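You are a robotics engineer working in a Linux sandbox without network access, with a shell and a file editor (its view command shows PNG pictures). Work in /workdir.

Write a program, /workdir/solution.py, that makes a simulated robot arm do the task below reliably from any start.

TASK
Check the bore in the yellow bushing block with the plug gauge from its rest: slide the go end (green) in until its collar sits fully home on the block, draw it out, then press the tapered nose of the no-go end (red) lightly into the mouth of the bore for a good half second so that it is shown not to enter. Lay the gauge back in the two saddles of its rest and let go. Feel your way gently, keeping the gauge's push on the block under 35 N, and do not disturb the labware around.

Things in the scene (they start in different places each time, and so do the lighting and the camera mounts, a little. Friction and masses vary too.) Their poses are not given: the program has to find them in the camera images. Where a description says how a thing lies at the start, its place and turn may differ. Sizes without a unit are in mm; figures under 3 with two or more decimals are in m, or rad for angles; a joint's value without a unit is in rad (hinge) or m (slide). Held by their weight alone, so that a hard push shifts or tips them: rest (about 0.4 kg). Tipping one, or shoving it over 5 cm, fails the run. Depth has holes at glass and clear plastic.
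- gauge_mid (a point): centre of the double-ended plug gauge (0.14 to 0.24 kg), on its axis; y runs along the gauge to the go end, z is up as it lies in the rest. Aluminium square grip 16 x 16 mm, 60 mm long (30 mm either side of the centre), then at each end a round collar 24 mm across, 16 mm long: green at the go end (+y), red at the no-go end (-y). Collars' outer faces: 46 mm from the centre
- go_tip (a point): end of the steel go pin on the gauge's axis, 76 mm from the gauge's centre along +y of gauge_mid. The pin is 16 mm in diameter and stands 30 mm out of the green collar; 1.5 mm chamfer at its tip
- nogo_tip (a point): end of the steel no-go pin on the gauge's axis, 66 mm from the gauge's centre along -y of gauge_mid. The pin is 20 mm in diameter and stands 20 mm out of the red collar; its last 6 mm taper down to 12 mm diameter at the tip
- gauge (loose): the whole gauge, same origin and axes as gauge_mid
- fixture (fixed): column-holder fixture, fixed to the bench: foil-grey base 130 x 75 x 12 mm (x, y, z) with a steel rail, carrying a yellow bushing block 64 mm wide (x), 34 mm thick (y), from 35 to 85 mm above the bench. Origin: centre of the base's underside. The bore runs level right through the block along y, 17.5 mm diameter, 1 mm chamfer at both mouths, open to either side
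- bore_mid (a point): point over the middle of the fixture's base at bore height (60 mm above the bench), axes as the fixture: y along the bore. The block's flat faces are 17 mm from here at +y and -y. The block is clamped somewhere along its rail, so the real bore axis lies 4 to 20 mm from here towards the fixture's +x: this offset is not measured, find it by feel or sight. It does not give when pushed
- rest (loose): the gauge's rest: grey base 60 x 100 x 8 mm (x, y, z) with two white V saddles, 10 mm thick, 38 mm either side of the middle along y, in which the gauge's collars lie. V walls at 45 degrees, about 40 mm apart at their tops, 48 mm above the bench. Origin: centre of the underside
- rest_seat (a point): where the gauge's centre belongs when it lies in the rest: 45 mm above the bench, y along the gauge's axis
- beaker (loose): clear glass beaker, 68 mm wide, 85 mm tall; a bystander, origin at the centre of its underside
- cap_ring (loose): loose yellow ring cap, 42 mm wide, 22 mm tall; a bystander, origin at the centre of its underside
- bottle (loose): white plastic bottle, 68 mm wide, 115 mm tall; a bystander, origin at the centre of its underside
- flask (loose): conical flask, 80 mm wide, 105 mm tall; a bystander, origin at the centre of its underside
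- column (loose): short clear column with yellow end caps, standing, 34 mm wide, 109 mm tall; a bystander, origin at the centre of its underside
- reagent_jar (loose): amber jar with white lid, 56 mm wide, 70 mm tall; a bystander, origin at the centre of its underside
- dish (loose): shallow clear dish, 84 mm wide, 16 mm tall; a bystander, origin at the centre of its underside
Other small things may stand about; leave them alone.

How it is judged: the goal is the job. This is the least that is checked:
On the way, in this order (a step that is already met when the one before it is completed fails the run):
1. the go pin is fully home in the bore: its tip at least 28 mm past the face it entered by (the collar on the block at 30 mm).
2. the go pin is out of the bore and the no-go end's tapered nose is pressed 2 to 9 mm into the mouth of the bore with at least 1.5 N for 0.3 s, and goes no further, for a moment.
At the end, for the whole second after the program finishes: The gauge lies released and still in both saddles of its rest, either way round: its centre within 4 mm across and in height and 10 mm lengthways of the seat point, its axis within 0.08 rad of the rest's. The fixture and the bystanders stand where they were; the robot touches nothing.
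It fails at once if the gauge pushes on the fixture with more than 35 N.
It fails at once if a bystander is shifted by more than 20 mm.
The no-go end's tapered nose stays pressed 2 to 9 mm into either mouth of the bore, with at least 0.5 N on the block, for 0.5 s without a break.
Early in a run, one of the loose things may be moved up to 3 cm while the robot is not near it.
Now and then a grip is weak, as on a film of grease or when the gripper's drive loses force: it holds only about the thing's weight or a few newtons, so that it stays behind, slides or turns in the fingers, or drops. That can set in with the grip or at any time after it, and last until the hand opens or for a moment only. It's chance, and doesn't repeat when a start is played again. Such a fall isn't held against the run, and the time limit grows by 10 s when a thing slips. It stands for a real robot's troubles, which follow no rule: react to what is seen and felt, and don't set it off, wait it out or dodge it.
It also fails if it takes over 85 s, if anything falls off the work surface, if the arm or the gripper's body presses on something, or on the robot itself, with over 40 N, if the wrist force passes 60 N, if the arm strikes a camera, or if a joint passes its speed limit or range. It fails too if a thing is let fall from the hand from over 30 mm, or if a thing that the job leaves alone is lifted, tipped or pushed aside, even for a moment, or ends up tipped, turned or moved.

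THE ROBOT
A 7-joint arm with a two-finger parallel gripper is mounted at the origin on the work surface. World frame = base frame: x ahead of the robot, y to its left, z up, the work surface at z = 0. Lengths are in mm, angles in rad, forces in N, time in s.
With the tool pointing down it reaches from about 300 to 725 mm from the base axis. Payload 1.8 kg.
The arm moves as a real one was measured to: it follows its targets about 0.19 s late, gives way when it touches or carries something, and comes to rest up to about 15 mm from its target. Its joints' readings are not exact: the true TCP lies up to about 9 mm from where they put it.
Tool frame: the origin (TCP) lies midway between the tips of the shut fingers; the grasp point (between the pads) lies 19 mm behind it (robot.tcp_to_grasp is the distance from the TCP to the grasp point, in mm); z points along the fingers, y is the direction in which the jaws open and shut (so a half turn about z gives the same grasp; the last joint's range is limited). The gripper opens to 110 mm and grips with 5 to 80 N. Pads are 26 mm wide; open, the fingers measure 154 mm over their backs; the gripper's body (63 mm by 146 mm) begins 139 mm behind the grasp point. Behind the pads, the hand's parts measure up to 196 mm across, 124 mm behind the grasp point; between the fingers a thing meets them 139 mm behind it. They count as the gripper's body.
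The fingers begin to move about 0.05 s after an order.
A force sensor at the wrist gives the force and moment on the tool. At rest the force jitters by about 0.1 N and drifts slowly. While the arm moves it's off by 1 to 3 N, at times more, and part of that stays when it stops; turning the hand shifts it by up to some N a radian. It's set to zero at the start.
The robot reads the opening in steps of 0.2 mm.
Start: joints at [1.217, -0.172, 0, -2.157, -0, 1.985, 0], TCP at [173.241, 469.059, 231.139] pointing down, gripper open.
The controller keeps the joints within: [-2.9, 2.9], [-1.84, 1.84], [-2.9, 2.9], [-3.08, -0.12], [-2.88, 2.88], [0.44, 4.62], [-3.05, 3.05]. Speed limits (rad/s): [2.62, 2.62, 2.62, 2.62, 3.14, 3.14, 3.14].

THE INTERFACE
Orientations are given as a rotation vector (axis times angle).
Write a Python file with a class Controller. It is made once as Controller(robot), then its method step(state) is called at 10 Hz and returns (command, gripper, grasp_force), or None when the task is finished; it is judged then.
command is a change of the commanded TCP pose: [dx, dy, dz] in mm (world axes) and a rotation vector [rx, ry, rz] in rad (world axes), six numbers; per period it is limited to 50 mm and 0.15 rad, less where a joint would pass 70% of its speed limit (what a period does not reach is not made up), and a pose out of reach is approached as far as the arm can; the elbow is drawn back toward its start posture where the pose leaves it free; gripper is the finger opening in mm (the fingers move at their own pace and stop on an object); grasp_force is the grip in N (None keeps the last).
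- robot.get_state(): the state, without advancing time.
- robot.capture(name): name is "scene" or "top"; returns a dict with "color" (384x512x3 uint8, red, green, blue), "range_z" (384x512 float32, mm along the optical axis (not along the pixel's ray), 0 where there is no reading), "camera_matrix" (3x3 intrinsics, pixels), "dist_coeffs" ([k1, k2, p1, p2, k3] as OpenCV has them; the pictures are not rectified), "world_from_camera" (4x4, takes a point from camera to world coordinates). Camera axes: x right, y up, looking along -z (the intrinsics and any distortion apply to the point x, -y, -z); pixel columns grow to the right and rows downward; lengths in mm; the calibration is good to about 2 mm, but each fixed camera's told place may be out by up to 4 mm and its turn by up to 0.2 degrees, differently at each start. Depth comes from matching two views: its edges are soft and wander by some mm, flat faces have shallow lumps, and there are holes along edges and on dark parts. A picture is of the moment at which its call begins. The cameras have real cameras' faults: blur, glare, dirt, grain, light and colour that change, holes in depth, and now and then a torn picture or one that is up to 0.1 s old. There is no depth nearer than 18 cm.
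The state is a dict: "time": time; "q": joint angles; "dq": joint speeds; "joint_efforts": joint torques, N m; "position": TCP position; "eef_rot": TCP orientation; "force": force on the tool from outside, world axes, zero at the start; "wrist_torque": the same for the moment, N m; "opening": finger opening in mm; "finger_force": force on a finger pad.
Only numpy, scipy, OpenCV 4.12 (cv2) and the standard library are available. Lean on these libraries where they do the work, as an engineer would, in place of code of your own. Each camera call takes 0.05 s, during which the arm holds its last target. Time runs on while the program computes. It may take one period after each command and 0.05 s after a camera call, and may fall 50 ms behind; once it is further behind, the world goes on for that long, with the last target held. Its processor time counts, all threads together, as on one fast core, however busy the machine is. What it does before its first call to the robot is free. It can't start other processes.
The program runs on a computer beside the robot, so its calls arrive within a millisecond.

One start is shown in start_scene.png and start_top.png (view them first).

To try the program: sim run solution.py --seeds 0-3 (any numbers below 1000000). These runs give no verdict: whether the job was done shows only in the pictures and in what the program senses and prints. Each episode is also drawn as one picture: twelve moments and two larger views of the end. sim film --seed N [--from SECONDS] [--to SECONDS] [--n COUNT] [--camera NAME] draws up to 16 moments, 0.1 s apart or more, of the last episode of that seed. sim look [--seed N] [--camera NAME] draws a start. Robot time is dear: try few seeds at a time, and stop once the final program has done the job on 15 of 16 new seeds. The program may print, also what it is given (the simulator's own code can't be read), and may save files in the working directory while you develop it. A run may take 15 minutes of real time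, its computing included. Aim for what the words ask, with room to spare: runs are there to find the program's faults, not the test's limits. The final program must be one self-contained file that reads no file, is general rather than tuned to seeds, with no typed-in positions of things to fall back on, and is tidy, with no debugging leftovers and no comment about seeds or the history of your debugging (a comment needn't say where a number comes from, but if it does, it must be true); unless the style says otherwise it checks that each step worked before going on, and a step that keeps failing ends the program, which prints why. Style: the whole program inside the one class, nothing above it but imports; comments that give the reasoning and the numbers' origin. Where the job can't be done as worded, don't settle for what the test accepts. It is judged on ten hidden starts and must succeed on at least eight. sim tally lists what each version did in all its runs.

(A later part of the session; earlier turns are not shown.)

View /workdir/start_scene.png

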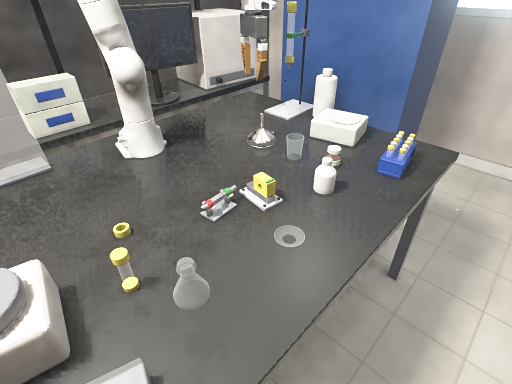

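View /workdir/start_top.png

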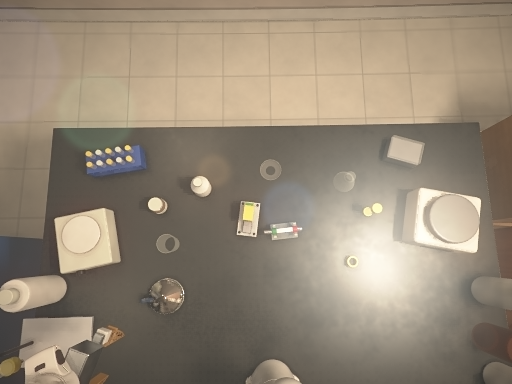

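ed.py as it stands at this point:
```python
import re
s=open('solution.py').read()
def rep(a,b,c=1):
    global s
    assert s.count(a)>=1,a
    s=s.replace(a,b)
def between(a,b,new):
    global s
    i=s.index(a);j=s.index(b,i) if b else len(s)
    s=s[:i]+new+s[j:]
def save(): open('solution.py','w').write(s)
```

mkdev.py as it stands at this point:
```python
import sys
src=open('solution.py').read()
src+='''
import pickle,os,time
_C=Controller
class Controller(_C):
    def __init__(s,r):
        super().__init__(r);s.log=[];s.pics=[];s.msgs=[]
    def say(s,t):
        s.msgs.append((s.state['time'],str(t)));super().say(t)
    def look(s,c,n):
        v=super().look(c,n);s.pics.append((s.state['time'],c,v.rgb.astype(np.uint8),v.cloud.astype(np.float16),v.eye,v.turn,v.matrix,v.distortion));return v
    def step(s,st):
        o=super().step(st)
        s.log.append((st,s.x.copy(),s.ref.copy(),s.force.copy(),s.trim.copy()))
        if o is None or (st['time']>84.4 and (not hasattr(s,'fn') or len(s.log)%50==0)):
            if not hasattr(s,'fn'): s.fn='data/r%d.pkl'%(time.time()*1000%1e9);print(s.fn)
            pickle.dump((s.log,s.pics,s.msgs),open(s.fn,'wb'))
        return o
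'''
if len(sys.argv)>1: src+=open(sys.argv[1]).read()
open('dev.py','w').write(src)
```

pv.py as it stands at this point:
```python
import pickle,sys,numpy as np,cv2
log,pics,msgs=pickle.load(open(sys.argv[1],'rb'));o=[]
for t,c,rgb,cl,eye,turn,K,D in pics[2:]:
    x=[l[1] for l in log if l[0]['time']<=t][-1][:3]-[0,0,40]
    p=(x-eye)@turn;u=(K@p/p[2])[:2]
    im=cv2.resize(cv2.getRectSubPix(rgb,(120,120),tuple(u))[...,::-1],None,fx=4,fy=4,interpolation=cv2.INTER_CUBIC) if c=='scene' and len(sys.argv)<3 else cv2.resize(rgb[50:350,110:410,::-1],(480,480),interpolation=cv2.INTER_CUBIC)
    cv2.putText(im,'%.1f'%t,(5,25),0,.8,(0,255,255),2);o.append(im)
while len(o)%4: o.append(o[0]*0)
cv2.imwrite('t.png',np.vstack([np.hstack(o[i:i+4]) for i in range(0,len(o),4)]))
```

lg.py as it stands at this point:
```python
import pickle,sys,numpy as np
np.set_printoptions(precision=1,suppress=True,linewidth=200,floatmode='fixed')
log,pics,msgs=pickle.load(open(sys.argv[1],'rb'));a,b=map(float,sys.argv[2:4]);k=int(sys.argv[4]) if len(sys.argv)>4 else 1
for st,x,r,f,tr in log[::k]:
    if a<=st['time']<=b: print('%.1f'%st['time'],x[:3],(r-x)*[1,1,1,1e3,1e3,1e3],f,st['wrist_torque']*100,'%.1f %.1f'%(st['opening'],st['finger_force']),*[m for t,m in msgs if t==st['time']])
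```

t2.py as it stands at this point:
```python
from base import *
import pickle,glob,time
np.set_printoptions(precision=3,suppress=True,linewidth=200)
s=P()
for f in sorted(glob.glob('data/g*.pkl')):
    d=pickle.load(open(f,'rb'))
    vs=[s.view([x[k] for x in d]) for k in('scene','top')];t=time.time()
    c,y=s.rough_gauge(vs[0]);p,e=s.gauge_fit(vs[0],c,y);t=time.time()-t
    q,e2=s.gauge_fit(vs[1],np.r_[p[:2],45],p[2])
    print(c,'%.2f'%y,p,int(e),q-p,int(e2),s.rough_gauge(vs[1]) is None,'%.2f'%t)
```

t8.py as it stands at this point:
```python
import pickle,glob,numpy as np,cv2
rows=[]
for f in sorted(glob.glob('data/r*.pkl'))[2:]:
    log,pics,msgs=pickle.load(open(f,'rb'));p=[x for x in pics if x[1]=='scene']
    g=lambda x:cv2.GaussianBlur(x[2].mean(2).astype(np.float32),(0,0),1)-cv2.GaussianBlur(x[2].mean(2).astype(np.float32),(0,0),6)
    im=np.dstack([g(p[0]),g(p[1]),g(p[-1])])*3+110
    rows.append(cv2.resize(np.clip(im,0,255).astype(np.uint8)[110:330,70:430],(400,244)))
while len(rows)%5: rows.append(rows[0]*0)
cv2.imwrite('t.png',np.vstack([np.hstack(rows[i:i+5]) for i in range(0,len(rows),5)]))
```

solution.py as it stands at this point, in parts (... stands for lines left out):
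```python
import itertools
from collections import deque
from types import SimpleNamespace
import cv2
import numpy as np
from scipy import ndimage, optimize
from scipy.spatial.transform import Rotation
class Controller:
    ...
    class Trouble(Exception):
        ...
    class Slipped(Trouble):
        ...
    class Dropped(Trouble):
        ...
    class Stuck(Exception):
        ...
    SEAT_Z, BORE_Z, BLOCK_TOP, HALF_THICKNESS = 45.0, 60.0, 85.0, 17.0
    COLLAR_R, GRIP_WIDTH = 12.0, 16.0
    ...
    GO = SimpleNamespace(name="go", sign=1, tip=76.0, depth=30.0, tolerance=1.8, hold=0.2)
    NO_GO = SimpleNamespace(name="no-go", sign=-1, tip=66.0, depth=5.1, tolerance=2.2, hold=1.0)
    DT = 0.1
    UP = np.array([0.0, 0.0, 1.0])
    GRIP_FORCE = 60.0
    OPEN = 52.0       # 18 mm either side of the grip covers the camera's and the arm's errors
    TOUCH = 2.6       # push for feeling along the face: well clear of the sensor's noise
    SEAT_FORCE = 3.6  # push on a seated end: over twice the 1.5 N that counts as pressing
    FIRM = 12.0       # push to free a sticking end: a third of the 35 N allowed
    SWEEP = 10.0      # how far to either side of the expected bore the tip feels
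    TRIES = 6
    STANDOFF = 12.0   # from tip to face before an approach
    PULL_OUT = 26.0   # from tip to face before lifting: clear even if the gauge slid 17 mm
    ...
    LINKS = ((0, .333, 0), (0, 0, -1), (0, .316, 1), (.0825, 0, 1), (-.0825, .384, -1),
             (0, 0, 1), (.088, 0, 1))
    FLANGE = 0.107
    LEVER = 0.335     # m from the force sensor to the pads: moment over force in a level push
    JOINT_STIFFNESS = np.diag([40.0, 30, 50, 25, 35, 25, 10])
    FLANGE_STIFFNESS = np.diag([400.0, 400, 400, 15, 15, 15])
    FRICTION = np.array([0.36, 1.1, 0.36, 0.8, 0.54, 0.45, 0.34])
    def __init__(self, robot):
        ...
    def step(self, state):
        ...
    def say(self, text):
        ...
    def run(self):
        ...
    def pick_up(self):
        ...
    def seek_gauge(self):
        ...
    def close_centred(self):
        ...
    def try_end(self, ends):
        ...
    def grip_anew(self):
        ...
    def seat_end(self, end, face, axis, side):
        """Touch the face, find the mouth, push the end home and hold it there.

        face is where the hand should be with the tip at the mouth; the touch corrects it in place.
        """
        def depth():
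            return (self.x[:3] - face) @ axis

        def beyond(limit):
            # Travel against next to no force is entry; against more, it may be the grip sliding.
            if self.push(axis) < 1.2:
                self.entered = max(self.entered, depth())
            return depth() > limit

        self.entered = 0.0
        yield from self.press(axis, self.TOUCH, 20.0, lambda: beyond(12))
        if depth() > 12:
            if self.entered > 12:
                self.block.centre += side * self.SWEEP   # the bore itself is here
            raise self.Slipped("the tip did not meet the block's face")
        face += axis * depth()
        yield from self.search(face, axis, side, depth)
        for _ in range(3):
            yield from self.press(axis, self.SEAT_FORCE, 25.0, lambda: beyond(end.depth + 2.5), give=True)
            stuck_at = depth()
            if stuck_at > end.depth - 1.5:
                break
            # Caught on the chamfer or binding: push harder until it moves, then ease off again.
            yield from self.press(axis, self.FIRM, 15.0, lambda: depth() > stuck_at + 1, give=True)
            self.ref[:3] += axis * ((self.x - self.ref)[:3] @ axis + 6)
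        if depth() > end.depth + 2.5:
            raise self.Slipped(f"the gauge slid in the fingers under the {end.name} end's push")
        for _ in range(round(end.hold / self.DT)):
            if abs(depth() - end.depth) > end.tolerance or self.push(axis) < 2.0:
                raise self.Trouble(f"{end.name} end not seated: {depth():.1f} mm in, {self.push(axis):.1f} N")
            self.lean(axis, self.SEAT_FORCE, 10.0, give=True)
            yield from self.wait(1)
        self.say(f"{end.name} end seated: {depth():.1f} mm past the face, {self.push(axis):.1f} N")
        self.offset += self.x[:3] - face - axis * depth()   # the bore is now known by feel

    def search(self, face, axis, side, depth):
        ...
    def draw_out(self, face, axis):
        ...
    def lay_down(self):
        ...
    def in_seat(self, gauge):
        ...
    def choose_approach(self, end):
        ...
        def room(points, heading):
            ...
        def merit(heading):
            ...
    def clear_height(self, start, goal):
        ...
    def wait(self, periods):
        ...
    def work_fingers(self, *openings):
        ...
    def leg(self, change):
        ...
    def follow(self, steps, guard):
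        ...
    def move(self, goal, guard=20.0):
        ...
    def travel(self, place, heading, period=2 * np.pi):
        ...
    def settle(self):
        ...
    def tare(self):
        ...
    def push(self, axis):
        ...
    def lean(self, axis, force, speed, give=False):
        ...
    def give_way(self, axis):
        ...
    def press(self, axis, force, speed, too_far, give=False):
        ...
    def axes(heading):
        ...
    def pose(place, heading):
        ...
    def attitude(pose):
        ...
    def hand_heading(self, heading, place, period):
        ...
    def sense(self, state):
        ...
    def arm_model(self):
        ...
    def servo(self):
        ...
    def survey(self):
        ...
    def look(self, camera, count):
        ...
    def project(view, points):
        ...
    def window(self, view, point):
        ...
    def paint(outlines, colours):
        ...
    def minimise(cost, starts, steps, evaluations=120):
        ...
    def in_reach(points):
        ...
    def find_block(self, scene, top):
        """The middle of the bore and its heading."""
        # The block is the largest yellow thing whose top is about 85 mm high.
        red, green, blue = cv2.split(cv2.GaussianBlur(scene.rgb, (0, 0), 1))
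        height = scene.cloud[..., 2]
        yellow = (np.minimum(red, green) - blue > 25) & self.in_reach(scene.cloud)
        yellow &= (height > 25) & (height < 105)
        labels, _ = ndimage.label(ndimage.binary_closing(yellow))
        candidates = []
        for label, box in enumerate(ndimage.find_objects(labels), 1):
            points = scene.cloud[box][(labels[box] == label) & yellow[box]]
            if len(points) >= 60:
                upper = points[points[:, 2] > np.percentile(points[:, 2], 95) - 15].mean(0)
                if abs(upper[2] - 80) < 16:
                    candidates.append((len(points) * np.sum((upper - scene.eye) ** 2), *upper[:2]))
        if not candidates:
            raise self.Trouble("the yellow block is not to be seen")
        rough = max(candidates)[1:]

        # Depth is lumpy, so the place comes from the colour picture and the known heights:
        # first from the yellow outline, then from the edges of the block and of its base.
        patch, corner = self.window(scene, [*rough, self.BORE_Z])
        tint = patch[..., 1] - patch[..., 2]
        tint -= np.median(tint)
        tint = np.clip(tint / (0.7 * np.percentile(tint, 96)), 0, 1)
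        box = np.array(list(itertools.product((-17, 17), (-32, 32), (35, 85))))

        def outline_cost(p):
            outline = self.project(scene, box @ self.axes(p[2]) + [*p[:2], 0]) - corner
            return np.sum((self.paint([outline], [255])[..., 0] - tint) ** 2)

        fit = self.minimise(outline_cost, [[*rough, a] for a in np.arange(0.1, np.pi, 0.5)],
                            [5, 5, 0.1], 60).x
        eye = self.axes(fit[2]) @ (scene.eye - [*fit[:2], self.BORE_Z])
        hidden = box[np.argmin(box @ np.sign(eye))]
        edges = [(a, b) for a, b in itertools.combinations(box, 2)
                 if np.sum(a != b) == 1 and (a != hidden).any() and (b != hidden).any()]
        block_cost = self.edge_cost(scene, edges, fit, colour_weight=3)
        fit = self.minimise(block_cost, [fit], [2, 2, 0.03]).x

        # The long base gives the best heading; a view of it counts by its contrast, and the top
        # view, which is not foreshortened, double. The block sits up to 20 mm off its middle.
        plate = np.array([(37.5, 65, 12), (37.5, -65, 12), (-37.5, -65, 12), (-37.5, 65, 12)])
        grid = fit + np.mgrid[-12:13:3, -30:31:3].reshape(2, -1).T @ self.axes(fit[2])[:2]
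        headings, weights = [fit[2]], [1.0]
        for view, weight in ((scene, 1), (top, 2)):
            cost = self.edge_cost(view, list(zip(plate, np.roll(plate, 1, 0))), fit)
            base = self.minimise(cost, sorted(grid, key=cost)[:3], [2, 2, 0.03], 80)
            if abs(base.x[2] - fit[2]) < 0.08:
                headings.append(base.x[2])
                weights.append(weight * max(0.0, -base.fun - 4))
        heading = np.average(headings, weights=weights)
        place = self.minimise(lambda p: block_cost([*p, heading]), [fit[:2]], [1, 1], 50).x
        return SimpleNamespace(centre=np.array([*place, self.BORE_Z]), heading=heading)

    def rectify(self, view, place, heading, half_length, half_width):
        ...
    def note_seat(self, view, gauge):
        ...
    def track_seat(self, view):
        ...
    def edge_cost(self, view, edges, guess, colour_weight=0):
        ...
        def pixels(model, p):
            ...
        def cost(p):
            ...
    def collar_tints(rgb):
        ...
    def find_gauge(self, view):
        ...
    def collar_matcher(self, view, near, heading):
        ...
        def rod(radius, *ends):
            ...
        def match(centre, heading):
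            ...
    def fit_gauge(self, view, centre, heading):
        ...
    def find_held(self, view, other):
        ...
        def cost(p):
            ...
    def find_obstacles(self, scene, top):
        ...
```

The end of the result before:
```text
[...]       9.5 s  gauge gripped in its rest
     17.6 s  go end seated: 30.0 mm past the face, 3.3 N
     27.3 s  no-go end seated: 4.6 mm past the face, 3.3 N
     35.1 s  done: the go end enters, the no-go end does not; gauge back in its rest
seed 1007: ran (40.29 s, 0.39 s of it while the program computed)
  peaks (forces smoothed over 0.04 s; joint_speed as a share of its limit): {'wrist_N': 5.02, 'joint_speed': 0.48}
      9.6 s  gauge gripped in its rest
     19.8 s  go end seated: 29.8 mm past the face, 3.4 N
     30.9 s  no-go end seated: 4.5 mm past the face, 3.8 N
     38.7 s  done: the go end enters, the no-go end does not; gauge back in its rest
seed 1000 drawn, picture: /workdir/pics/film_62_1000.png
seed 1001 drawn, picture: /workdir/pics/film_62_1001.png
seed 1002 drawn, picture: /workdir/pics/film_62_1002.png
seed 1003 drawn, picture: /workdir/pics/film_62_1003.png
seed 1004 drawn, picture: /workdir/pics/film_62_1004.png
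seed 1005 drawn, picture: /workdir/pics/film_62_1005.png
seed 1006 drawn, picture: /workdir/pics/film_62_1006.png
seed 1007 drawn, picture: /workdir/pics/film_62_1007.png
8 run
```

```bash
cd /workdir; cat > p7.py <<'E'
from ed import *
between("        if depth() > end.depth + 2.5:\n            raise",'        self.say(f"{end.name} end seated','''        # The hold must be unbroken, so it starts over if the push dips while the end settles.
        held, patience = 0, 35
        while held < round(end.hold / self.DT):
            if depth() > end.depth + 2.5:
                raise self.Slipped(f"the gauge slid in the fingers under the {end.name} end's push")
            if (patience := patience - 1) < 0:
                raise self.Trouble(f"{end.name} end not seated: {depth():.1f} mm in, {self.push(axis):.1f} N")
            self.lean(axis, self.SEAT_FORCE, 10.0, give=True)
            yield from self.wait(1)
            seated = abs(depth() - end.depth) < end.tolerance and self.push(axis) > 2.0
            held = held + 1 if seated else 0
''')
save()
E
python3 p7.py; sim run solution.py --seeds 2000-2007 | grep -v 'printed\|drawn'; sim run solution.py --seeds 2008-2015 | grep -v 'printed\|drawn'; ls -t pics | head -16
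```

```text
seed 2000: ran (37.53 s, 0.42 s of it while the program computed)
  peaks (forces smoothed over 0.04 s; joint_speed as a share of its limit): {'wrist_N': 4.57, 'joint_speed': 0.43}
      7.7 s  gauge gripped in its rest
     15.4 s  go end seated: 30.3 mm past the face, 3.3 N
     26.5 s  no-go end seated: 4.7 mm past the face, 3.7 N
     36.0 s  done: the go end enters, the no-go end does not; gauge back in its rest
seed 2001: ran (36.92 s, 0.42 s of it while the program computed)
  peaks (forces smoothed over 0.04 s; joint_speed as a share of its limit): {'wrist_N': 4.55, 'joint_speed': 0.42}
      8.2 s  gauge gripped in its rest
     17.2 s  go end seated: 30.1 mm past the face, 3.6 N
     28.1 s  no-go end seated: 4.7 mm past the face, 3.8 N
     35.4 s  done: the go end enters, the no-go end does not; gauge back in its rest
seed 2002: ran (40.03 s, 0.43 s of it while the program computed)
  peaks (forces smoothed over 0.04 s; joint_speed as a share of its limit): {'wrist_N': 4.79, 'joint_speed': 0.43}
      8.8 s  gauge gripped in its rest
     17.8 s  go end seated: 29.8 mm past the face, 3.4 N
     28.9 s  no-go end seated: 4.5 mm past the face, 3.4 N
     38.5 s  done: the go end enters, the no-go end does not; gauge back in its rest
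seed 2003: ran (36.93 s, 0.42 s of it while the program computed)
  peaks (forces smoothed over 0.04 s; joint_speed as a share of its limit): {'wrist_N': 4.11, 'joint_speed': 0.41}
      9.3 s  gauge gripped in its rest
     17.8 s  go end seated: 30.1 mm past the face, 3.2 N
     27.8 s  no-go end seated: 4.7 mm past the face, 3.3 N
     35.4 s  done: the go end enters, the no-go end does not; gauge back in its rest
seed 2004: ran (39.93 s, 5.22 s of it while the program computed)
  peaks (forces smoothed over 0.04 s; joint_speed as a share of its limit): {'wrist_N': 5.52, 'joint_speed': 0.29}
     11.6 s  gauge gripped in its rest
     19.2 s  go end seated: 30.2 mm past the face, 3.1 N
     28.1 s  no-go end seated: 4.7 mm past the face, 3.6 N
     36.2 s  done: the go end enters, the no-go end does not; gauge back in its rest
seed 2005: ran (41.31 s, 0.41 s of it while the program computed)
  peaks (forces smoothed over 0.04 s; joint_speed as a share of its limit): {'wrist_N': 4.35, 'joint_speed': 0.42}
      9.2 s  gauge gripped in its rest
     21.4 s  go end seated: 30.0 mm past the face, 3.2 N
     32.5 s  no-go end seated: 4.7 mm past the face, 3.7 N
     39.8 s  done: the go end enters, the no-go end does not; gauge back in its rest
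seed 2006: ran (41.53 s, 0.42 s of it while the program computed)
  peaks (forces smoothed over 0.04 s; joint_speed as a share of its limit): {'wrist_N': 5.57, 'joint_speed': 0.5}
      9.9 s  gauge gripped in its rest
     20.8 s  go end seated: 29.8 mm past the face, 3.1 N
     31.7 s  no-go end seated: 4.6 mm past the face, 3.6 N
     40.0 s  done: the go end enters, the no-go end does not; gauge back in its rest
seed 2007: ran (33.84 s, 0.44 s of it while the program computed)
  peaks (forces smoothed over 0.04 s; joint_speed as a share of its limit): {'wrist_N': 4.6, 'joint_speed': 0.31}
      8.8 s  gauge gripped in its rest
     16.4 s  go end seated: 30.1 mm past the face, 3.1 N
     25.1 s  no-go end seated: 4.6 mm past the face, 3.6 N
     32.3 s  done: the go end enters, the no-go end does not; gauge back in its rest
8 run
seed 2008: ran (41.65 s, 1.25 s of it while the program computed)
  peaks (forces smoothed over 0.04 s; joint_speed as a share of its limit): {'wrist_N': 4.72, 'joint_speed': 0.42}
      9.7 s  gauge gripped in its rest
     18.4 s  go end seated: 29.9 mm past the face, 2.9 N
     29.9 s  no-go end seated: 4.6 mm past the face, 3.6 N
     39.6 s  done: the go end enters, the no-go end does not; gauge back in its rest
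seed 2009: ran (36.73 s, 0.43 s of it while the program computed)
  peaks (forces smoothed over 0.04 s; joint_speed as a share of its limit): {'wrist_N': 5.26, 'joint_speed': 0.33}
      8.4 s  gauge gripped in its rest
     17.6 s  go end seated: 30.0 mm past the face, 3.1 N
     27.3 s  no-go end seated: 4.6 mm past the face, 3.5 N
     35.2 s  done: the go end enters, the no-go end does not; gauge back in its rest
seed 2010: stopped at 85.00 s: out of time (85.0 s, 1.41 s of it while the program computed)
  peaks (forces smoothed over 0.04 s; joint_speed as a share of its limit): {'wrist_N': 5.16, 'joint_speed': 0.55}
      9.6 s  gauge gripped in its rest
      9.7 s  the grip has gone weak (5 N)
     18.4 s  gauge gripped in its rest
     18.4 s  the grip has gone weak (32 N)
     26.1 s  gauge gripped in its rest
     33.9 s  the tip did not meet the block's face
     46.8 s  gauge gripped in its rest
     54.5 s  the tip did not meet the block's face
     68.8 s  gauge gripped in its rest
     76.5 s  the tip did not meet the block's face
seed 2011: ran (37.83 s, 0.42 s of it while the program computed)
  peaks (forces smoothed over 0.04 s; joint_speed as a share of its limit): {'wrist_N': 4.49, 'joint_speed': 0.42}
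      8.1 s  gauge gripped in its rest
     15.8 s  go end seated: 30.2 mm past the face, 3.1 N
     26.9 s  no-go end seated: 4.8 mm past the face, 3.6 N
     36.3 s  done: the go end enters, the no-go end does not; gauge back in its rest
seed 2012: ran (40.13 s, 0.42 s of it while the program computed)
  peaks (forces smoothed over 0.04 s; joint_speed as a share of its limit): {'wrist_N': 4.62, 'joint_speed': 0.43}
      9.6 s  gauge gripped in its rest
     17.7 s  go end seated: 30.2 mm past the face, 3.5 N
     28.9 s  no-go end seated: 4.6 mm past the face, 3.6 N
     38.6 s  done: the go end enters, the no-go end does not; gauge back in its rest
seed 2013: ran (56.15 s, 0.9 s of it while the program computed)
  peaks (forces smoothed over 0.04 s; joint_speed as a share of its limit): {'wrist_N': 5.49, 'joint_speed': 0.52}
      8.8 s  gauge gripped in its rest
      8.9 s  the grip has gone weak (6 N)
     17.2 s  gauge gripped in its rest
     18.2 s  the grip has gone weak (25 N)
     29.4 s  gauge gripped in its rest
     37.7 s  go end seated: 30.0 mm past the face, 3.1 N
     46.5 s  no-go end seated: 4.7 mm past the face, 3.5 N
     54.6 s  done: the go end enters, the no-go end does not; gauge back in its rest
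seed 2014: ran (37.02 s, 0.42 s of it while the program computed)
  peaks (forces smoothed over 0.04 s; joint_speed as a share of its limit): {'wrist_N': 6.01, 'joint_speed': 0.35}
      8.6 s  gauge gripped in its rest
     17.7 s  go end seated: 30.0 mm past the face, 3.3 N
     27.5 s  no-go end seated: 4.6 mm past the face, 3.4 N
     35.5 s  done: the go end enters, the no-go end does not; gauge back in its rest
seed 2015: ran (35.11 s, 0.41 s of it while the program computed)
  peaks (forces smoothed over 0.04 s; joint_speed as a share of its limit): {'wrist_N': 5.12, 'joint_speed': 0.29}
      8.5 s  gauge gripped in its rest
     17.4 s  go end seated: 30.0 mm past the face, 3.3 N
     25.9 s  no-go end seated: 4.6 mm past the face, 3.5 N
     33.5 s  done: the go end enters, the no-go end does not; gauge back in its rest
8 run
film_78_2015.png
film_78_2014.png
film_78_2013.png
film_78_2012.png
film_78_2011.png
film_78_2010.png
film_78_2009.png
film_78_2008.png
film_70_2007.png
film_70_2006.png
film_70_2005.png
film_70_2004.png
film_70_2003.png
film_70_2002.png
film_70_2001.png
film_70_2000.png
```

```bash
cd /workdir; cat > short.py <<'E'
    def run(s):
        for _ in _C.run(s):
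            if any('did not meet' in m for t,m in s.msgs) or s.state['time']>40: return
            yield
    def find_held(s,v,o):
        r=_C.find_held(s,v,o);print('held',r,'offset',s.offset,'block',s.block,'gauge',s.gauge.centre,s.gauge.heading,s.gauge.match,'aim',s.aim);return r
E
python3 mkdev.py short.py; sim run dev.py --seeds 2010 | tee o.txt; f=$(grep -o 'data/r.*pkl' o.txt); python3 pv.py $f; python3 lg.py $f 0 50 | tail -62
```

View /workdir/t.png

View /workdir/pics/film_78_2010.png

```text
seed 2010: ran (18.07 s, 0.22 s of it while the program computed)
  peaks (forces smoothed over 0.04 s; joint_speed as a share of its limit): {'wrist_N': 4.34, 'joint_speed': 0.5}
  printed:
      9.6 s  gauge gripped in its rest
    held [8.76337401 1.68166349 0.        ] offset [ 5.17645775  0.22764859 -1.01312257] block namespace(centre=array([711.18381476,  38.6842879 ,  60.        ]), heading=np.float64(2.264526970886963)) gauge [517.14407437  83.06409782  45.        ] 1.4145337275996241 0.8609116077423096 aim [-2.21954747  0.70585728  0.        ]
     16.8 s  the tip did not meet the block's face
    data/r226652848.pkl
seed 2010 drawn, picture: /workdir/pics/film_79_2010.png
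1 run
10.5 [524.1  83.4 122.2] [ 2.4 -2.8 26.6 -1.2 -3.9 13.2] [0.0 0.0 0.4] [-3.2 -1.2 -1.2] 13.4 60.0
10.6 [523.8  82.9 136.9] [ 9.8 -5.9 13.0 -2.0 -1.4 37.0] [-0.1  0.0  3.1] [-3.2  2.0 -0.1] 13.4 60.0
10.7 [524.0  81.7 146.8] [ 21.2 -10.7   3.1  -2.1   0.4  73.7] [-0.3  0.0  1.7] [-3.8  9.6 -2.3] 13.4 60.0
10.8 [526.6  79.5 151.2] [ 35.1 -17.1  -1.3  -2.2   1.0 116.6] [-0.3  0.1  0.8] [ 0.4  9.1 -0.8] 13.4 60.0
10.9 [532.3  75.7 152.0] [ 50.5 -24.2  -2.1  -1.5   0.8 161.6] [-0.5  0.2  0.4] [ 1.5 14.5 -0.6] 13.4 60.0
11.0 [542.4  69.5 151.7] [ 65.4 -30.8  -1.8  -0.1   0.6 204.1] [-0.5  0.1  0.4] [ 0.6 16.3 -0.5] 13.4 60.0
11.1 [557.6  60.7 151.6] [ 77.5 -36.1  -1.7   1.9   1.2 239.4] [-0.5  0.2  1.0] [ 3.3 16.0 -0.5] 13.4 60.0
11.2 [577.6  49.0 152.2] [ 85.6 -39.0  -2.3   4.5   2.6 263.8] [-0.4  0.2  0.8] [ 1.3 12.4 -0.6] 13.4 60.0
11.3 [601.4  34.9 153.3] [ 89.1 -39.0  -3.4   7.6   4.1 274.2] [-0.3  0.1 -0.4] [ 0.3 10.5 -0.9] 13.4 60.0
11.4 [627.5  19.1 154.3] [ 87.8 -36.0  -4.4  11.0   4.8 269.6] [-0.2  0.0  1.9] [-3.1  5.2 -0.1] 13.4 60.0
11.5 [654.4   2.9 154.7] [ 82.1 -30.8  -4.8  14.0   4.0 250.2] [-0.0 -0.2 -0.2] [-11.2  -0.1  -2.2] 13.4 60.0
11.6 [679.5 -11.5 153.6] [ 73.5 -25.0  -3.7  15.9  -0.8 217.6] [ 0.5 -0.2  0.3] [-11.5 -19.2  -1.5] 13.4 60.0
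11.7 [699.1 -22.8 148.3] [ 65.5 -19.6   1.6  15.0 -15.3 176.3] [ 0.6 -0.2  1.4] [-12.3 -20.2  -0.8] 13.4 60.0
11.8 [714.4 -31.5 139.6] [ 57.3 -14.6  10.3  11.8 -34.0 131.4] [ 0.5 -0.3 -1.3] [-13.6 -16.9  -1.1] 13.4 60.0
11.9 [728.7 -38.1 132.0] [ 46.3  -9.6  17.9   7.3 -45.3  88.2] [ 0.4 -0.3 -2.3] [-15.3 -14.2  -1.5] 13.4 60.0
12.0 [744.9 -43.2 131.5] [ 30.9  -5.0  18.4   3.6 -39.5  52.0] [ 0.5 -0.4 -1.1] [-16.5 -16.2  -1.3] 13.4 60.0
12.1 [760.1 -46.9 138.5] [ 15.7  -1.3  11.4   2.0 -22.1  27.2] [ 0.8 -0.3  0.3] [-15.3 -26.3  -2.8] 13.4 60.0
12.2 [769.3 -49.1 145.7] [ 6.5  0.9  4.2  2.1 -8.5 13.0] [ 0.3 -0.3  1.1] [-15.4 -11.6  -1.1] 13.4 60.0
12.3 [775.1 -49.8 149.7] [0.7 1.6 0.2 2.9 4.1 5.3] [ 0.3 -0.3  0.5] [-15.2  -9.7  -1.2] 13.4 60.0
12.4 [776.3 -49.1 151.3] [-0.6  0.9 -3.2  2.2  4.8  0.9] [-0.2  0.1  0.0] [-11.3  -2.7  -2.4] 13.4 60.0
12.7 [776.0 -47.6 149.3] [-1.0 -0.8 -7.4 -0.1 -2.7 -1.7] [0.2 0.1 0.5] [-11.2 -16.0  -1.7] 13.4 60.0
12.8 [775.6 -47.5 147.7] [ -1.7  -1.0 -17.8  -0.2  -4.7  -1.7] [-0.0  0.1 -0.2] [-12.4  -8.9  -0.7] 13.4 60.0
12.9 [775.6 -47.6 145.2] [ -3.3  -1.3 -31.7  -0.2  -4.9  -1.6] [-0.2  0.1  0.7] [-12.2  -1.5  -1.0] 13.4 60.0
13.0 [776.7 -47.8 138.9] [ -6.1  -1.5 -43.5   0.0  -1.7  -1.4] [-0.1  0.1  1.0] [-11.1  -4.8  -1.9] 13.4 60.0
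13.1 [777.2 -48.2 127.1] [ -8.3  -1.4 -48.2   0.2   0.7  -0.9] [-0.1  0.1  0.7] [-12.0  -6.4  -2.1] 13.4 60.0
13.2 [776.4 -48.7 110.5] [ -8.6  -1.1 -43.5   0.3   0.7  -0.1] [-0.1  0.1 -0.5] [-13.4  -7.0  -1.3] 13.4 60.0
13.3 [773.8 -49.1  92.1] [ -6.5  -0.7 -31.3   0.2  -2.1   0.7] [-0.1  0.0 -0.8] [-14.4  -6.6  -1.6] 13.4 60.0
13.4 [770.2 -49.4  75.4] [ -3.2  -0.5 -16.4   0.0  -5.9   1.4] [-0.2  0.0 -1.6] [-13.8  -2.0  -1.8] 13.4 60.0
13.5 [767.2 -49.3  63.3] [-0.2 -0.6 -4.3 -0.1 -8.7  1.6] [-0.3  0.1 -0.2] [-12.0  -0.8  -2.3] 13.4 60.0
13.6 [765.7 -49.3  56.7] [ 1.4 -0.6  2.3 -0.1 -9.5  1.7] [-0.3  0.1 -0.7] [-11.8   0.0  -1.3] 13.4 60.0
13.7 [765.9 -49.3  54.8] [ 1.2 -0.6  4.2  0.0 -7.6  1.3] [-0.3  0.1 -0.4] [-11.2  -1.1  -1.3] 13.4 60.0
13.8 [766.9 -49.4  55.5] [ 0.1 -0.5  3.4  0.2 -4.2  0.8] [-0.2  0.1 -0.7] [-11.8  -3.1  -0.9] 13.4 60.0
13.9 [767.7 -49.4  57.2] [-0.6 -0.5  1.7  0.4 -1.5  0.7] [-0.2  0.1 -0.3] [-11.4  -3.2  -1.2] 13.4 60.0
14.0 [768.2 -49.5  58.9] [-1.1 -0.4  0.1  0.5  0.4  0.7] [-0.2  0.1 -0.1] [-11.7  -2.5  -1.2] 13.4 60.0
14.1 [768.2 -49.5  59.8] [-1.2 -0.4 -0.9  0.5  1.2  0.7] [-0.2  0.1 -0.0] [-11.2  -2.1  -2.3] 13.4 60.0
14.2 [767.9 -49.5  59.9] [-0.9 -0.4 -0.9  0.5  0.8  0.8] [-0.2  0.1 -0.1] [-11.8  -2.4  -0.9] 13.4 60.0
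14.3 [767.4 -49.6  59.5] [-1.7  1.2 -0.5  0.4 -0.3  0.9] [-0.0  0.0 -0.2] [-11.5  -0.6  -1.0] 13.4 60.0
14.4 [766.9 -49.6  58.9] [-2.5  2.8  0.1  0.4 -1.5  1.0] [-0.1 -0.1 -0.4] [-14.5   0.3  -1.7] 13.4 60.0
14.5 [766.8 -49.6  58.3] [-3.6  4.3  0.6  0.4 -1.1  1.0] [ 0.0 -0.1 -0.4] [-13.4  -3.1  -1.7] 13.4 60.0
14.6 [766.3 -49.5  58.0] [-4.4  5.7  1.0  0.4 -0.4  0.9] [ 0.0 -0.1 -0.4] [-14.6  -2.4  -2.2] 13.4 60.0
14.7 [765.4 -48.9  58.0] [-4.8  6.7  1.0  0.4 -0.2  0.2] [ 0.0 -0.1 -0.7] [-13.9  -2.3  -1.1] 13.4 60.0
14.8 [764.4 -47.7  58.3] [-5.0  7.0  0.7  0.4 -0.2 -1.3] [-0.0 -0.0 -0.7] [-12.5  -1.6  -2.0] 13.4 60.0
14.9 [763.3 -46.0  58.7] [-5.2  6.8  0.3  0.4 -0.2 -3.4] [-0.0 -0.0 -0.8] [-12.1  -0.5  -2.5] 13.4 60.0
15.0 [762.2 -44.2  59.0] [-5.4  6.6 -0.0  0.4 -0.0 -5.0] [ 0.0  0.0 -0.5] [-11.2  -2.5  -1.7] 13.4 60.0
15.1 [761.0 -42.5  59.2] [-5.5  6.4 -0.2  0.4  0.1 -5.0] [-0.0 -0.0  0.0] [-12.3  -1.3  -1.9] 13.4 60.0
15.2 [759.7 -40.9  59.1] [-5.5  6.4 -0.2  0.4  0.1 -4.3] [-0.0  0.0 -0.5] [-11.1  -2.0  -2.6] 13.4 60.0
15.3 [758.4 -39.5  59.0] [-5.4  6.5 -0.0  0.3 -0.0 -3.4] [ 0.0  0.0 -0.9] [-11.1  -3.2  -0.8] 13.4 60.0
15.4 [757.1 -38.1  58.9] [-5.4  6.7  0.1  0.2 -0.2 -2.7] [-0.0  0.0 -0.6] [-11.4  -1.4  -1.3] 13.4 60.0
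15.5 [755.7 -36.7  58.9] [-5.3  6.8  0.1  0.1 -0.3 -2.2] [ 0.0 -0.0 -0.3] [-12.2  -2.5  -1.6] 13.4 60.0
15.6 [754.4 -35.1  58.9] [-5.3  6.7  0.1  0.1 -0.4 -1.9] [ 0.0  0.0 -0.7] [-11.3  -3.7  -1.3] 13.4 60.0
15.7 [753.2 -33.5  58.9] [-5.3  6.6  0.1  0.1 -0.4 -1.6] [-0.0  0.0 -0.7] [-10.5  -1.2  -1.8] 13.4 60.0
15.8 [752.0 -31.9  59.0] [-4.8  5.9 -0.0  0.1 -0.3 -1.7] [ 0.1 -2.2 -0.2] [-86.3  -6.8   9.3] 13.4 60.0
15.9 [751.0 -31.8  59.1] [ 2.7 -2.3 -0.1  0.1  0.8 -1.8] [ 0.2 -1.9 -0.1] [-74.3 -10.5   6.1] 13.4 60.0
16.0 [750.0 -31.8  59.1] [ 5.9 -5.1 -0.2  0.1 -0.6 -1.8] [-0.3 -0.9 -0.4] [-41.9   6.5   5.2] 13.4 60.0
16.1 [749.9 -32.5  59.4] [ 8.1 -7.0 -0.5 -0.0 -2.6 -0.9] [-0.3  0.2 -0.7] [-6.0  8.6 -1.0] 13.4 60.0
16.2 [752.1 -34.6  60.4] [ 8.2 -7.5 -1.6  0.0 -1.9  1.1] [ 0.0  0.1 -0.8] [-9.5 -2.7 -2.5] 13.4 60.0
16.3 [755.1 -37.3  61.0] [ 7.5 -7.5 -2.2  0.2  1.9  2.3] [ 0.0  0.0 -0.2] [-10.5  -2.6  -1.2] 13.4 60.0
16.4 [757.4 -40.0  61.0] [ 9.0 -9.4 -2.2  0.3  3.7  2.5] [-0.0 -0.0  0.7] [-11.7  -1.4  -0.6] 13.4 60.0
16.5 [759.3 -42.6  60.6] [ 10.9 -11.5  -1.8   0.4   3.2   2.0] [-0.1  0.0  0.0] [-10.0   1.4  -2.1] 13.4 60.0
16.6 [761.4 -45.5  60.3] [ 12.5 -13.1  -1.5   0.3   1.7   1.5] [-0.1  0.1 -0.7] [-8.3  1.5 -1.6] 13.4 60.0
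16.7 [764.3 -49.3  60.4] [ 13.4 -13.8  -1.6   0.3   0.7   1.3] [-0.1  0.1  0.3] [-8.4  0.4 -2.5] 13.4 60.0
16.8 [767.7 -53.9  60.6] [10.0 -9.2 -1.8  0.3  0.2  1.4] [-0.1  0.0  0.2] [-10.4  -0.1  -2.1] 13.4 60.0 the tip did not meet the block's face
```

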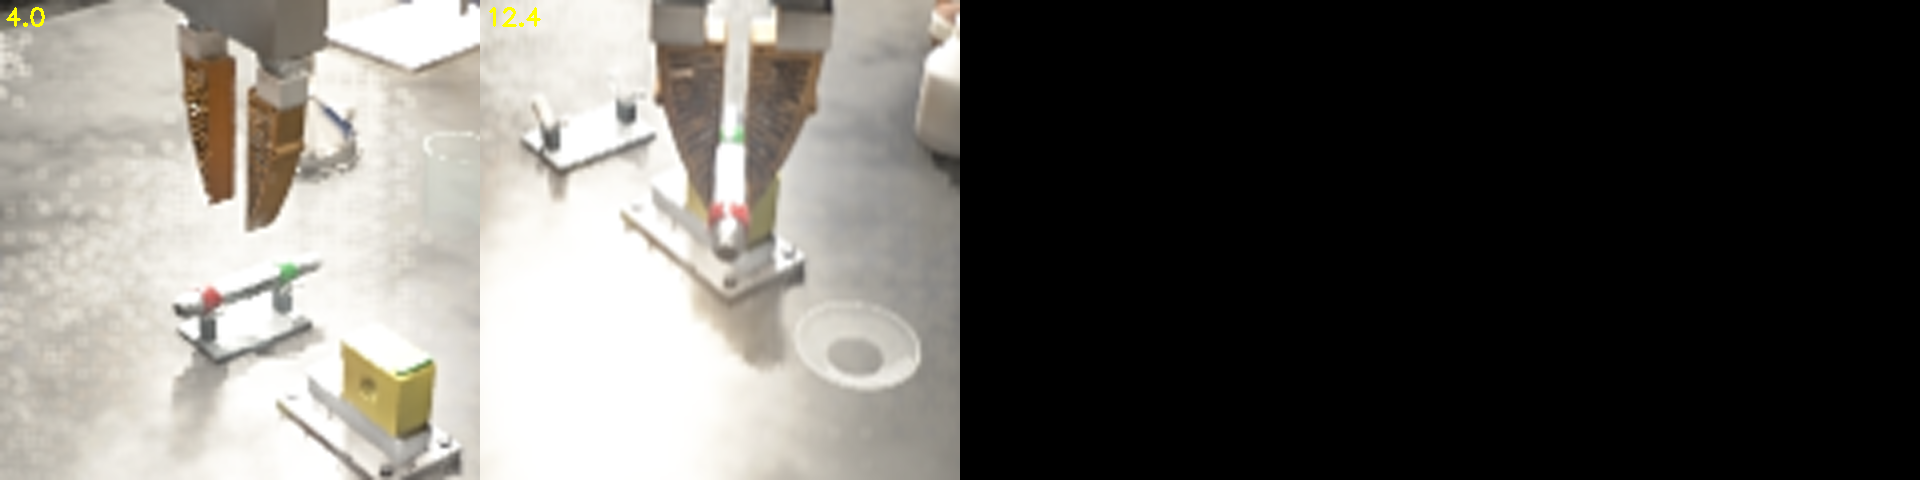

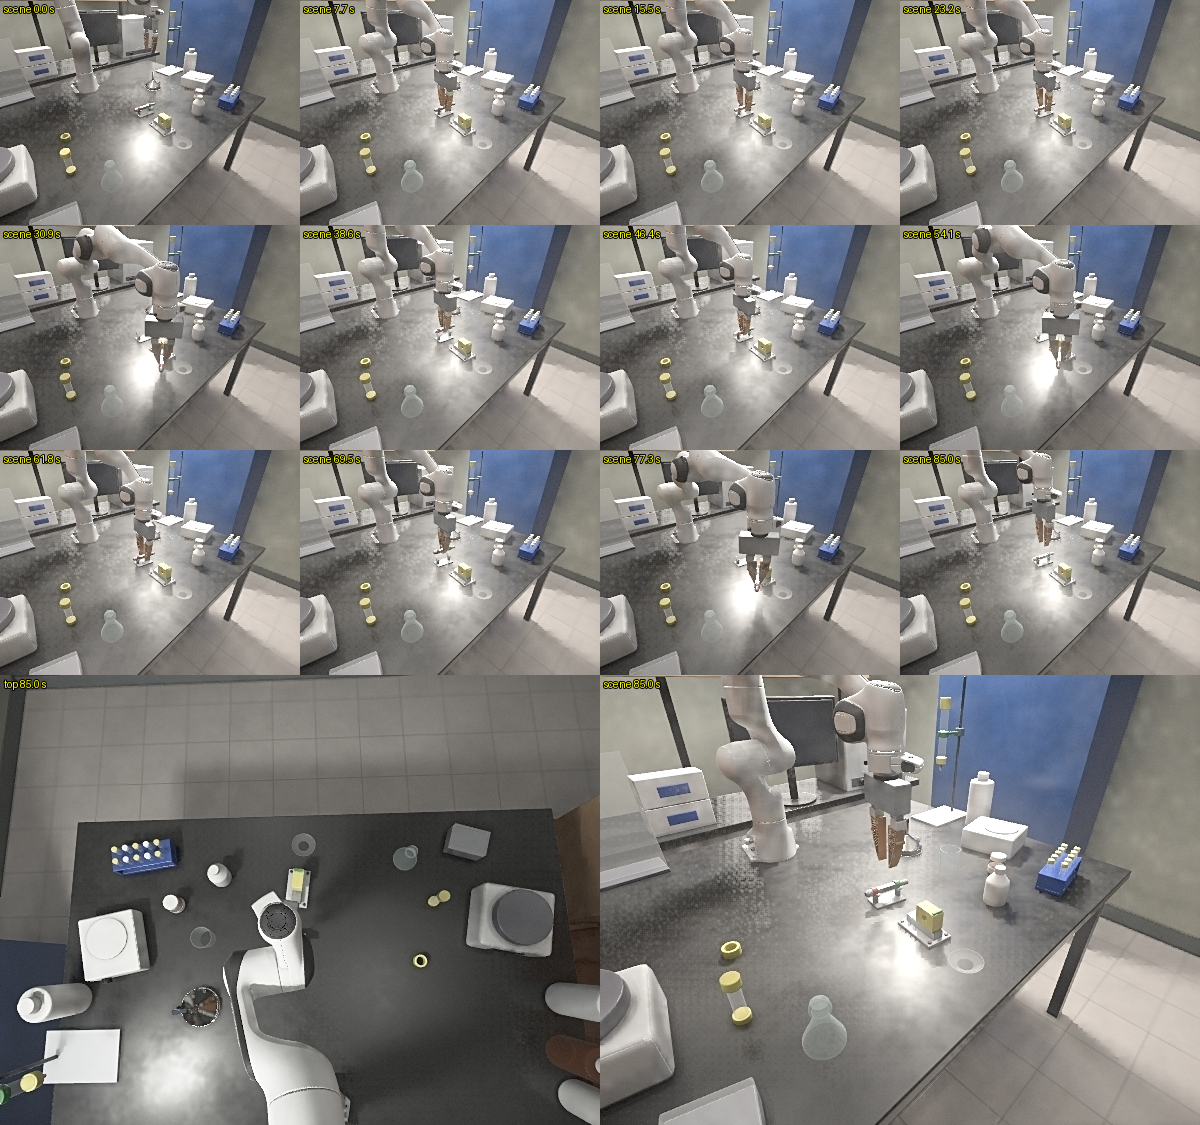

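```bash
cd /workdir; cp solution.py old.py; cat > p8.py <<'E'
from ed import *
between("        rough = max(candidates)[1:]","        eye = self.axes(fit[2])",'''        rough = max(candidates)[1:]

        # Seen from above, its long side gives a first heading, whatever glare does to the colours.
        upper = top.cloud[(np.linalg.norm(top.cloud[..., :2] - rough, axis=2) < 55) & (top.cloud[..., 2] > 62)]
        if len(upper) < 40:
            raise self.Trouble("the top camera does not see the block")
        short_side = np.linalg.eigh(np.cov(upper[:, :2].T))[1][:, 0]
        heading = np.arctan2(short_side[1], short_side[0]) % np.pi

        # Depth is lumpy, so the place comes from the colour picture and the known heights:
        # first from the yellow outline, then from the edges of the block and of its base.
        patch, corner = self.window(scene, [*rough, self.BORE_Z])
        tint = patch[..., 1] - patch[..., 2]
        tint -= np.median(tint)
        tint = np.clip(tint / (0.7 * np.percentile(tint, 96)), 0, 1)
        box = np.array(list(itertools.product((-17, 17), (-32, 32), (35, 85))))

        def outline_cost(p):
            # The top face may be bleached by glare, so it is given whatever tint suits it best.
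            outline = self.project(scene, box @ self.axes(p[2]) + [*p[:2], 0]) - corner
            sides, lid, _ = cv2.split(self.paint([outline, outline[1::2]], [255, (0, 255)]))
            lid *= np.sum(lid * (tint - sides)) / (np.sum(lid * lid) + 1e-6)
            return np.sum((sides + lid - tint) ** 2)

        starts = [[*place, heading] for place in (rough, upper[:, :2].mean(0))]
        fit = self.minimise(outline_cost, starts, [5, 5, 0.1]).x
        if abs(fit[2] - heading) > 0.3:
            raise self.Trouble("the two cameras disagree about the block")
''')
save()
E
python3 p8.py; cat > t9.py <<'E'
import pickle,glob,time,numpy as np,cv2,copy
from types import SimpleNamespace as N
import solution,old
np.set_printoptions(precision=1,suppress=True,linewidth=200,floatmode='fixed')
sets=[]
for f in sorted(glob.glob('data/g*.pkl')):
    d=pickle.load(open(f,'rb'));n=[0]
    def cap(k): n[0]+=1;return d[n[0]%len(d)][k]
    s=solution.Controller(N(tcp_to_grasp=19,capture=cap));sets.append((s.look('scene',3),s.look('top',3)))
for f in sorted(glob.glob('data/r*.pkl')):
    pics=pickle.load(open(f,'rb'))[1]
    sets.append([N(rgb=p[2].astype(np.float32),cloud=p[3].astype(float),eye=p[4],turn=p[5],matrix=p[6],distortion=p[7]) for p in pics[:2]])
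o=old.Controller(N(tcp_to_grasp=19))
def fb(c,a,b):
    try: r=c.find_block(a,b);return np.r_[r.centre[:2],r.heading*100]
    except Exception as e: print(e);return np.full(3,np.nan)
def glare(v,g):
    v=copy.copy(v);v.rgb=np.clip(v.rgb*g+25,0,255);return v
for i,(a,b) in enumerate(sets):
    r=fb(s,a,b);a2=glare(a,1.35);g=s.find_gauge(a);g2=s.find_gauge(a2)
    print(i,r,'old',fb(o,a,b)-r,'glare scene',fb(s,a2,b)-r,'both',fb(s,a2,glare(b,2))-r,'gauge',g2 and (g2.centre-g.centre)[:2],g2 and round(g2.match,2))
E
python3 t9.py
```

```text
0 [706.8 -51.7 137.0] old [-0.1 -0.0 -0.2] glare scene [ 0.3 -0.1  0.1] both [ 0.3 -0.1  0.1] gauge [ 0.8 -1.3] 0.93
1 [666.9  43.1 161.5] old [-0.1  0.2 -0.1] glare scene [ 1.8 -0.6 -0.6] both [ 1.9 -0.6 -1.2] gauge [ 1.1 -2.1] 0.81
2 [700.3   7.3 180.0] old [-0.1  0.1 -0.1] glare scene [-0.0 -0.4 -0.1] both [-0.0 -0.4  0.1] gauge [ 4.5 -3.6] 0.73
3 [659.2 -80.8 132.7] old [ 0.2  0.0 -0.1] glare scene [ 0.3 -0.3  0.1] both [ 0.4 -0.4  0.0] gauge [ 3.9 -2.1] 0.75
4 [646.5  46.0 135.6] old [-0.1  0.1  0.0] glare scene [-0.1  0.8 -0.0] both [-0.1  0.8  0.1] gauge [ 1.4 -0.5] 0.9
5 [728.0  51.1 151.3] old [-0.1  0.1 -0.0] glare scene [ 0.4  0.3 -0.1] both [0.3 0.4 0.4] gauge [ 2.0 -1.5] 0.87
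6 [626.3 126.9 146.4] old [ 0.1 -0.1  0.3] glare scene [ 1.0 -1.2  0.2] both [ 0.8 -1.0  1.6] gauge [ 1.7 -1.3] 0.87
7 [513.1 153.0 143.7] old [ 0.0 -0.0  0.0] glare scene [0.9 0.2 0.1] both [ 0.8  0.5 -0.3] gauge [ 0.8 -0.8] 0.92
8 [531.0 -39.9 135.7] old [-0.0  0.0 -0.1] glare scene [-0.1  0.6 -2.4] both [-0.1  0.6 -2.4] gauge [ 3.7 -1.3] 0.9
9 [625.8 139.7 171.8] old [-0.1  0.0 -0.1] glare scene [ 3.4  0.9 43.0] both [ 3.1  0.6 47.9] gauge [ 2.5 -1.1] 0.75
10 [571.0 -61.6 139.2] old [-0.2  0.1  0.2] glare scene [ 0.3 -0.6 -0.0] both [ 0.3 -0.6 -0.0] gauge [ 3.0 -2.0] 0.83
11 [ 718.4 -134.5  170.8] old [ 0.0 -0.0 -0.3] glare scene [ 0.2 -0.3  0.1] both [ 0.2 -0.4 -0.4] gauge [ 3.3 -2.3] 0.79
12 [724.8  37.2 175.6] old [-0.0  0.0  0.0] glare scene [ 1.3 -0.7  0.1] both [ 1.4 -0.7 -0.2] gauge [ 0.5 -0.4] 0.93
13 [543.3 142.3 141.1] old [-0.1  0.0 -0.1] glare scene [ 0.8 -0.6 -0.1] both [ 1.0 -0.6 -0.1] gauge [ 0.8 -0.0] 0.92
14 [697.9  21.5 145.2] old [-0.1 -0.1 -0.3] glare scene [ 1.5 -1.6 -0.4] both [ 1.4 -1.6 -0.7] gauge [ 2.3 -2.0] 0.76
15 [622.8 169.5 135.4] old [-0.1  0.0 -0.2] glare scene [-0.2 -0.0  7.3] both [-0.2 -0.0  7.3] gauge [0.1 0.1] 0.93
16 [668.0 118.9 136.4] old [ 0.1 -0.1 -0.2] glare scene [-0.0  0.4  0.2] both [-0.1  0.3  0.9] gauge [ 3.4 -3.0] 0.87
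17 [684.1 -58.2 150.4] old [ 0.1 -0.1 -0.1] glare scene [  0.9  -1.0 -10.9] both [  0.9  -1.0 -10.9] gauge [ 3.3 -1.7] 0.72
18 [728.4  84.2 149.5] old [ 0.1  0.0 -0.1] glare scene [-0.8  0.1  9.9] both [-0.8  0.1  9.9] gauge [ 0.1 -0.3] 0.94
19 [673.3  64.1 135.2] old [-0.0 -0.0 -0.0] glare scene [ 0.2 -0.6  0.3] both [ 0.4 -0.7  0.1] gauge [ 0.5 -0.1] 0.9
20 [628.0 -75.6 157.5] old [ 0.1 -0.1  0.0] glare scene [ 0.2 -0.2  0.0] both [ 0.1 -0.4  1.2] gauge [ 1.4 -0.5] 0.92
21 [708.0   2.6 164.6] old [0.0 0.0 0.0] glare scene [ 1.6 -0.4 -0.1] both [ 1.5 -0.3  0.2] gauge [ 0.1 -0.4] 0.86
22 [693.8  40.5 136.6] old [ 0.1  0.0 -0.1] glare scene [-0.1  0.4 -0.2] both [-0.2  0.4  0.9] gauge [-0.3 -0.0] 0.97
23 [700.5  12.6 137.5] old [-0.0  0.2 -0.0] glare scene [ 0.2 -0.3  0.4] both [ 0.3 -0.3  0.6] gauge [ 0.5 -1.0] 0.9
24 [706.7 -51.5 136.8] old [ 0.0 -0.1  0.0] glare scene [ 0.5 -0.4  0.2] both [ 0.5 -0.4  0.0] gauge [ 0.9 -1.2] 0.93
25 [700.3   7.3 179.8] old [-0.0  0.0  0.2] glare scene [ 0.0 -0.3  0.2] both [ 0.0 -0.3  0.5] gauge [ 5.4 -3.7] 0.74
26 [706.7 -51.5 136.8] old [ 0.0 -0.1  0.0] glare scene [ 0.5 -0.4  0.2] both [ 0.5 -0.4  0.0] gauge [ 0.9 -1.2] 0.93
27 [666.9  43.3 161.5] old [-0.0 -0.0  0.1] glare scene [ 1.8 -0.7 -0.5] both [ 2.0 -0.8 -1.1] gauge [ 1.1 -1.9] 0.81
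28 [659.3 -80.9 132.7] old [-0.0  0.0  0.0] glare scene [ 0.3 -0.3 -0.0] both [ 0.1 -0.3 -0.1] gauge [ 4.7 -2.1] 0.76
29 [646.5  45.9 135.6] old [-0.2  0.1  0.1] glare scene [-0.3  0.8 -0.0] both [-0.3  0.8  0.1] gauge [ 2.1 -0.8] 0.89
30 [700.3   7.3 179.8] old [-0.0  0.0  0.2] glare scene [ 0.0 -0.3  0.2] both [ 0.0 -0.3  0.5] gauge [ 5.4 -3.7] 0.74
31 [727.8  51.2 151.1] old [-0.0  0.0  0.1] glare scene [0.5 0.2 0.1] both [0.5 0.3 0.7] gauge [ 3.1 -1.7] 0.87
32 [626.6 126.8 146.5] old [-0.0 -0.0 -0.2] glare scene [ 0.7 -1.3 -0.1] both [ 0.8 -1.3  1.4] gauge [ 1.8 -1.4] 0.88
33 [513.1 153.0 143.7] old [-0.0  0.1 -0.1] glare scene [0.6 0.5 0.1] both [ 0.9  0.3 -0.3] gauge [ 0.6 -0.9] 0.92
34 [700.3   7.3 179.8] old [-0.0  0.0  0.2] glare scene [ 0.0 -0.3  0.2] both [ 0.0 -0.3  0.5] gauge [ 5.4 -3.7] 0.74
35 [625.7 139.6 171.7] old [-0.1  0.2 -0.0] glare scene [ 3.0  1.4 43.2] both [ 3.1  0.9 47.1] gauge [ 2.8 -0.9] 0.75
36 [571.1 -61.8 139.3] old [-0.0 -0.1 -0.0] glare scene [ 0.1 -0.4 -0.0] both [ 0.2 -0.5  0.3] gauge [ 3.2 -2.1] 0.83
37 [531.1 -39.9 135.1] old [-0.1  0.1 -0.1] glare scene [-0.1  0.6 -2.3] both [-0.2  0.7 -2.4] gauge [ 3.1 -1.1] 0.9
38 [543.5 142.2 141.1] old [-0.0 -0.0 -0.1] glare scene [-0.5 -1.1 22.5] both [-1.8 -1.0 16.6] gauge [ 1.1 -0.5] 0.92
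39 [ 718.4 -134.7  170.5] old [-0.1  0.2  0.1] glare scene [ 0.2 -0.2  0.4] both [ 0.1 -0.2  0.1] gauge [ 2.8 -2.0] 0.79
40 [697.8  21.5 145.4] old [-0.1  0.1 -0.5] glare scene [ 1.5 -1.4 -0.6] both [ 1.7 -1.5 -0.4] gauge [ 2.6 -2.4] 0.76
41 [724.8  37.5 175.7] old [-0.1  0.1 -0.2] glare scene [ 1.4 -1.0 -0.2] both [ 1.4 -1.1 -0.4] gauge [ 0.5 -0.5] 0.92
42 [622.4 169.3 134.3] old [0.1 0.3 0.6] glare scene [0.5 0.1 8.6] both [0.5 0.1 8.6] gauge [0.1 0.3] 0.94
43 [668.1 119.0 136.1] old [ 0.1 -0.0  0.1] glare scene [-0.0  0.1  0.6] both [-0.1  0.1  1.5] gauge [ 2.2 -1.6] 0.87
44 [728.5  84.1 149.5] old [-0.0 -0.1  0.0] glare scene [-1.0  0.3  9.1] both [-1.0  0.3  9.1] gauge [ 0.3 -0.5] 0.93
45 [684.1 -58.2 150.4] old [ 0.1 -0.1 -0.1] glare scene [  1.1  -1.0 -10.6] both [  1.1  -1.0 -10.6] gauge [ 4.8 -3.1] 0.73
46 [673.2  64.1 135.4] old [-0.0  0.1 -0.1] glare scene [ 0.3 -0.6  0.0] both [ 0.2 -0.6  0.4] gauge [0.1 0.0] 0.9
47 [628.1 -75.6 157.5] old [-0.0 -0.1  0.0] glare scene [ 0.1  0.1 -0.1] both [ 0.0 -0.5  1.8] gauge [ 1.3 -0.5] 0.92
48 [707.9   2.6 164.6] old [ 0.2 -0.2 -0.0] glare scene [ 1.7 -0.4 -0.1] both [ 1.4 -0.3  0.3] gauge [ 0.9 -0.7] 0.86
49 [693.9  40.5 136.5] old [-0.0  0.0  0.1] glare scene [-0.3  0.4  0.0] both [-0.3  0.3  0.9] gauge [0.1 0.2] 0.97
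50 [699.4  51.9 143.8] old [  9.2 -10.4  87.7] glare scene [ 1.0 -1.9 -0.4] both [ 3.7 -2.6 -0.9] gauge [ 2.4 -1.7] 0.78
```

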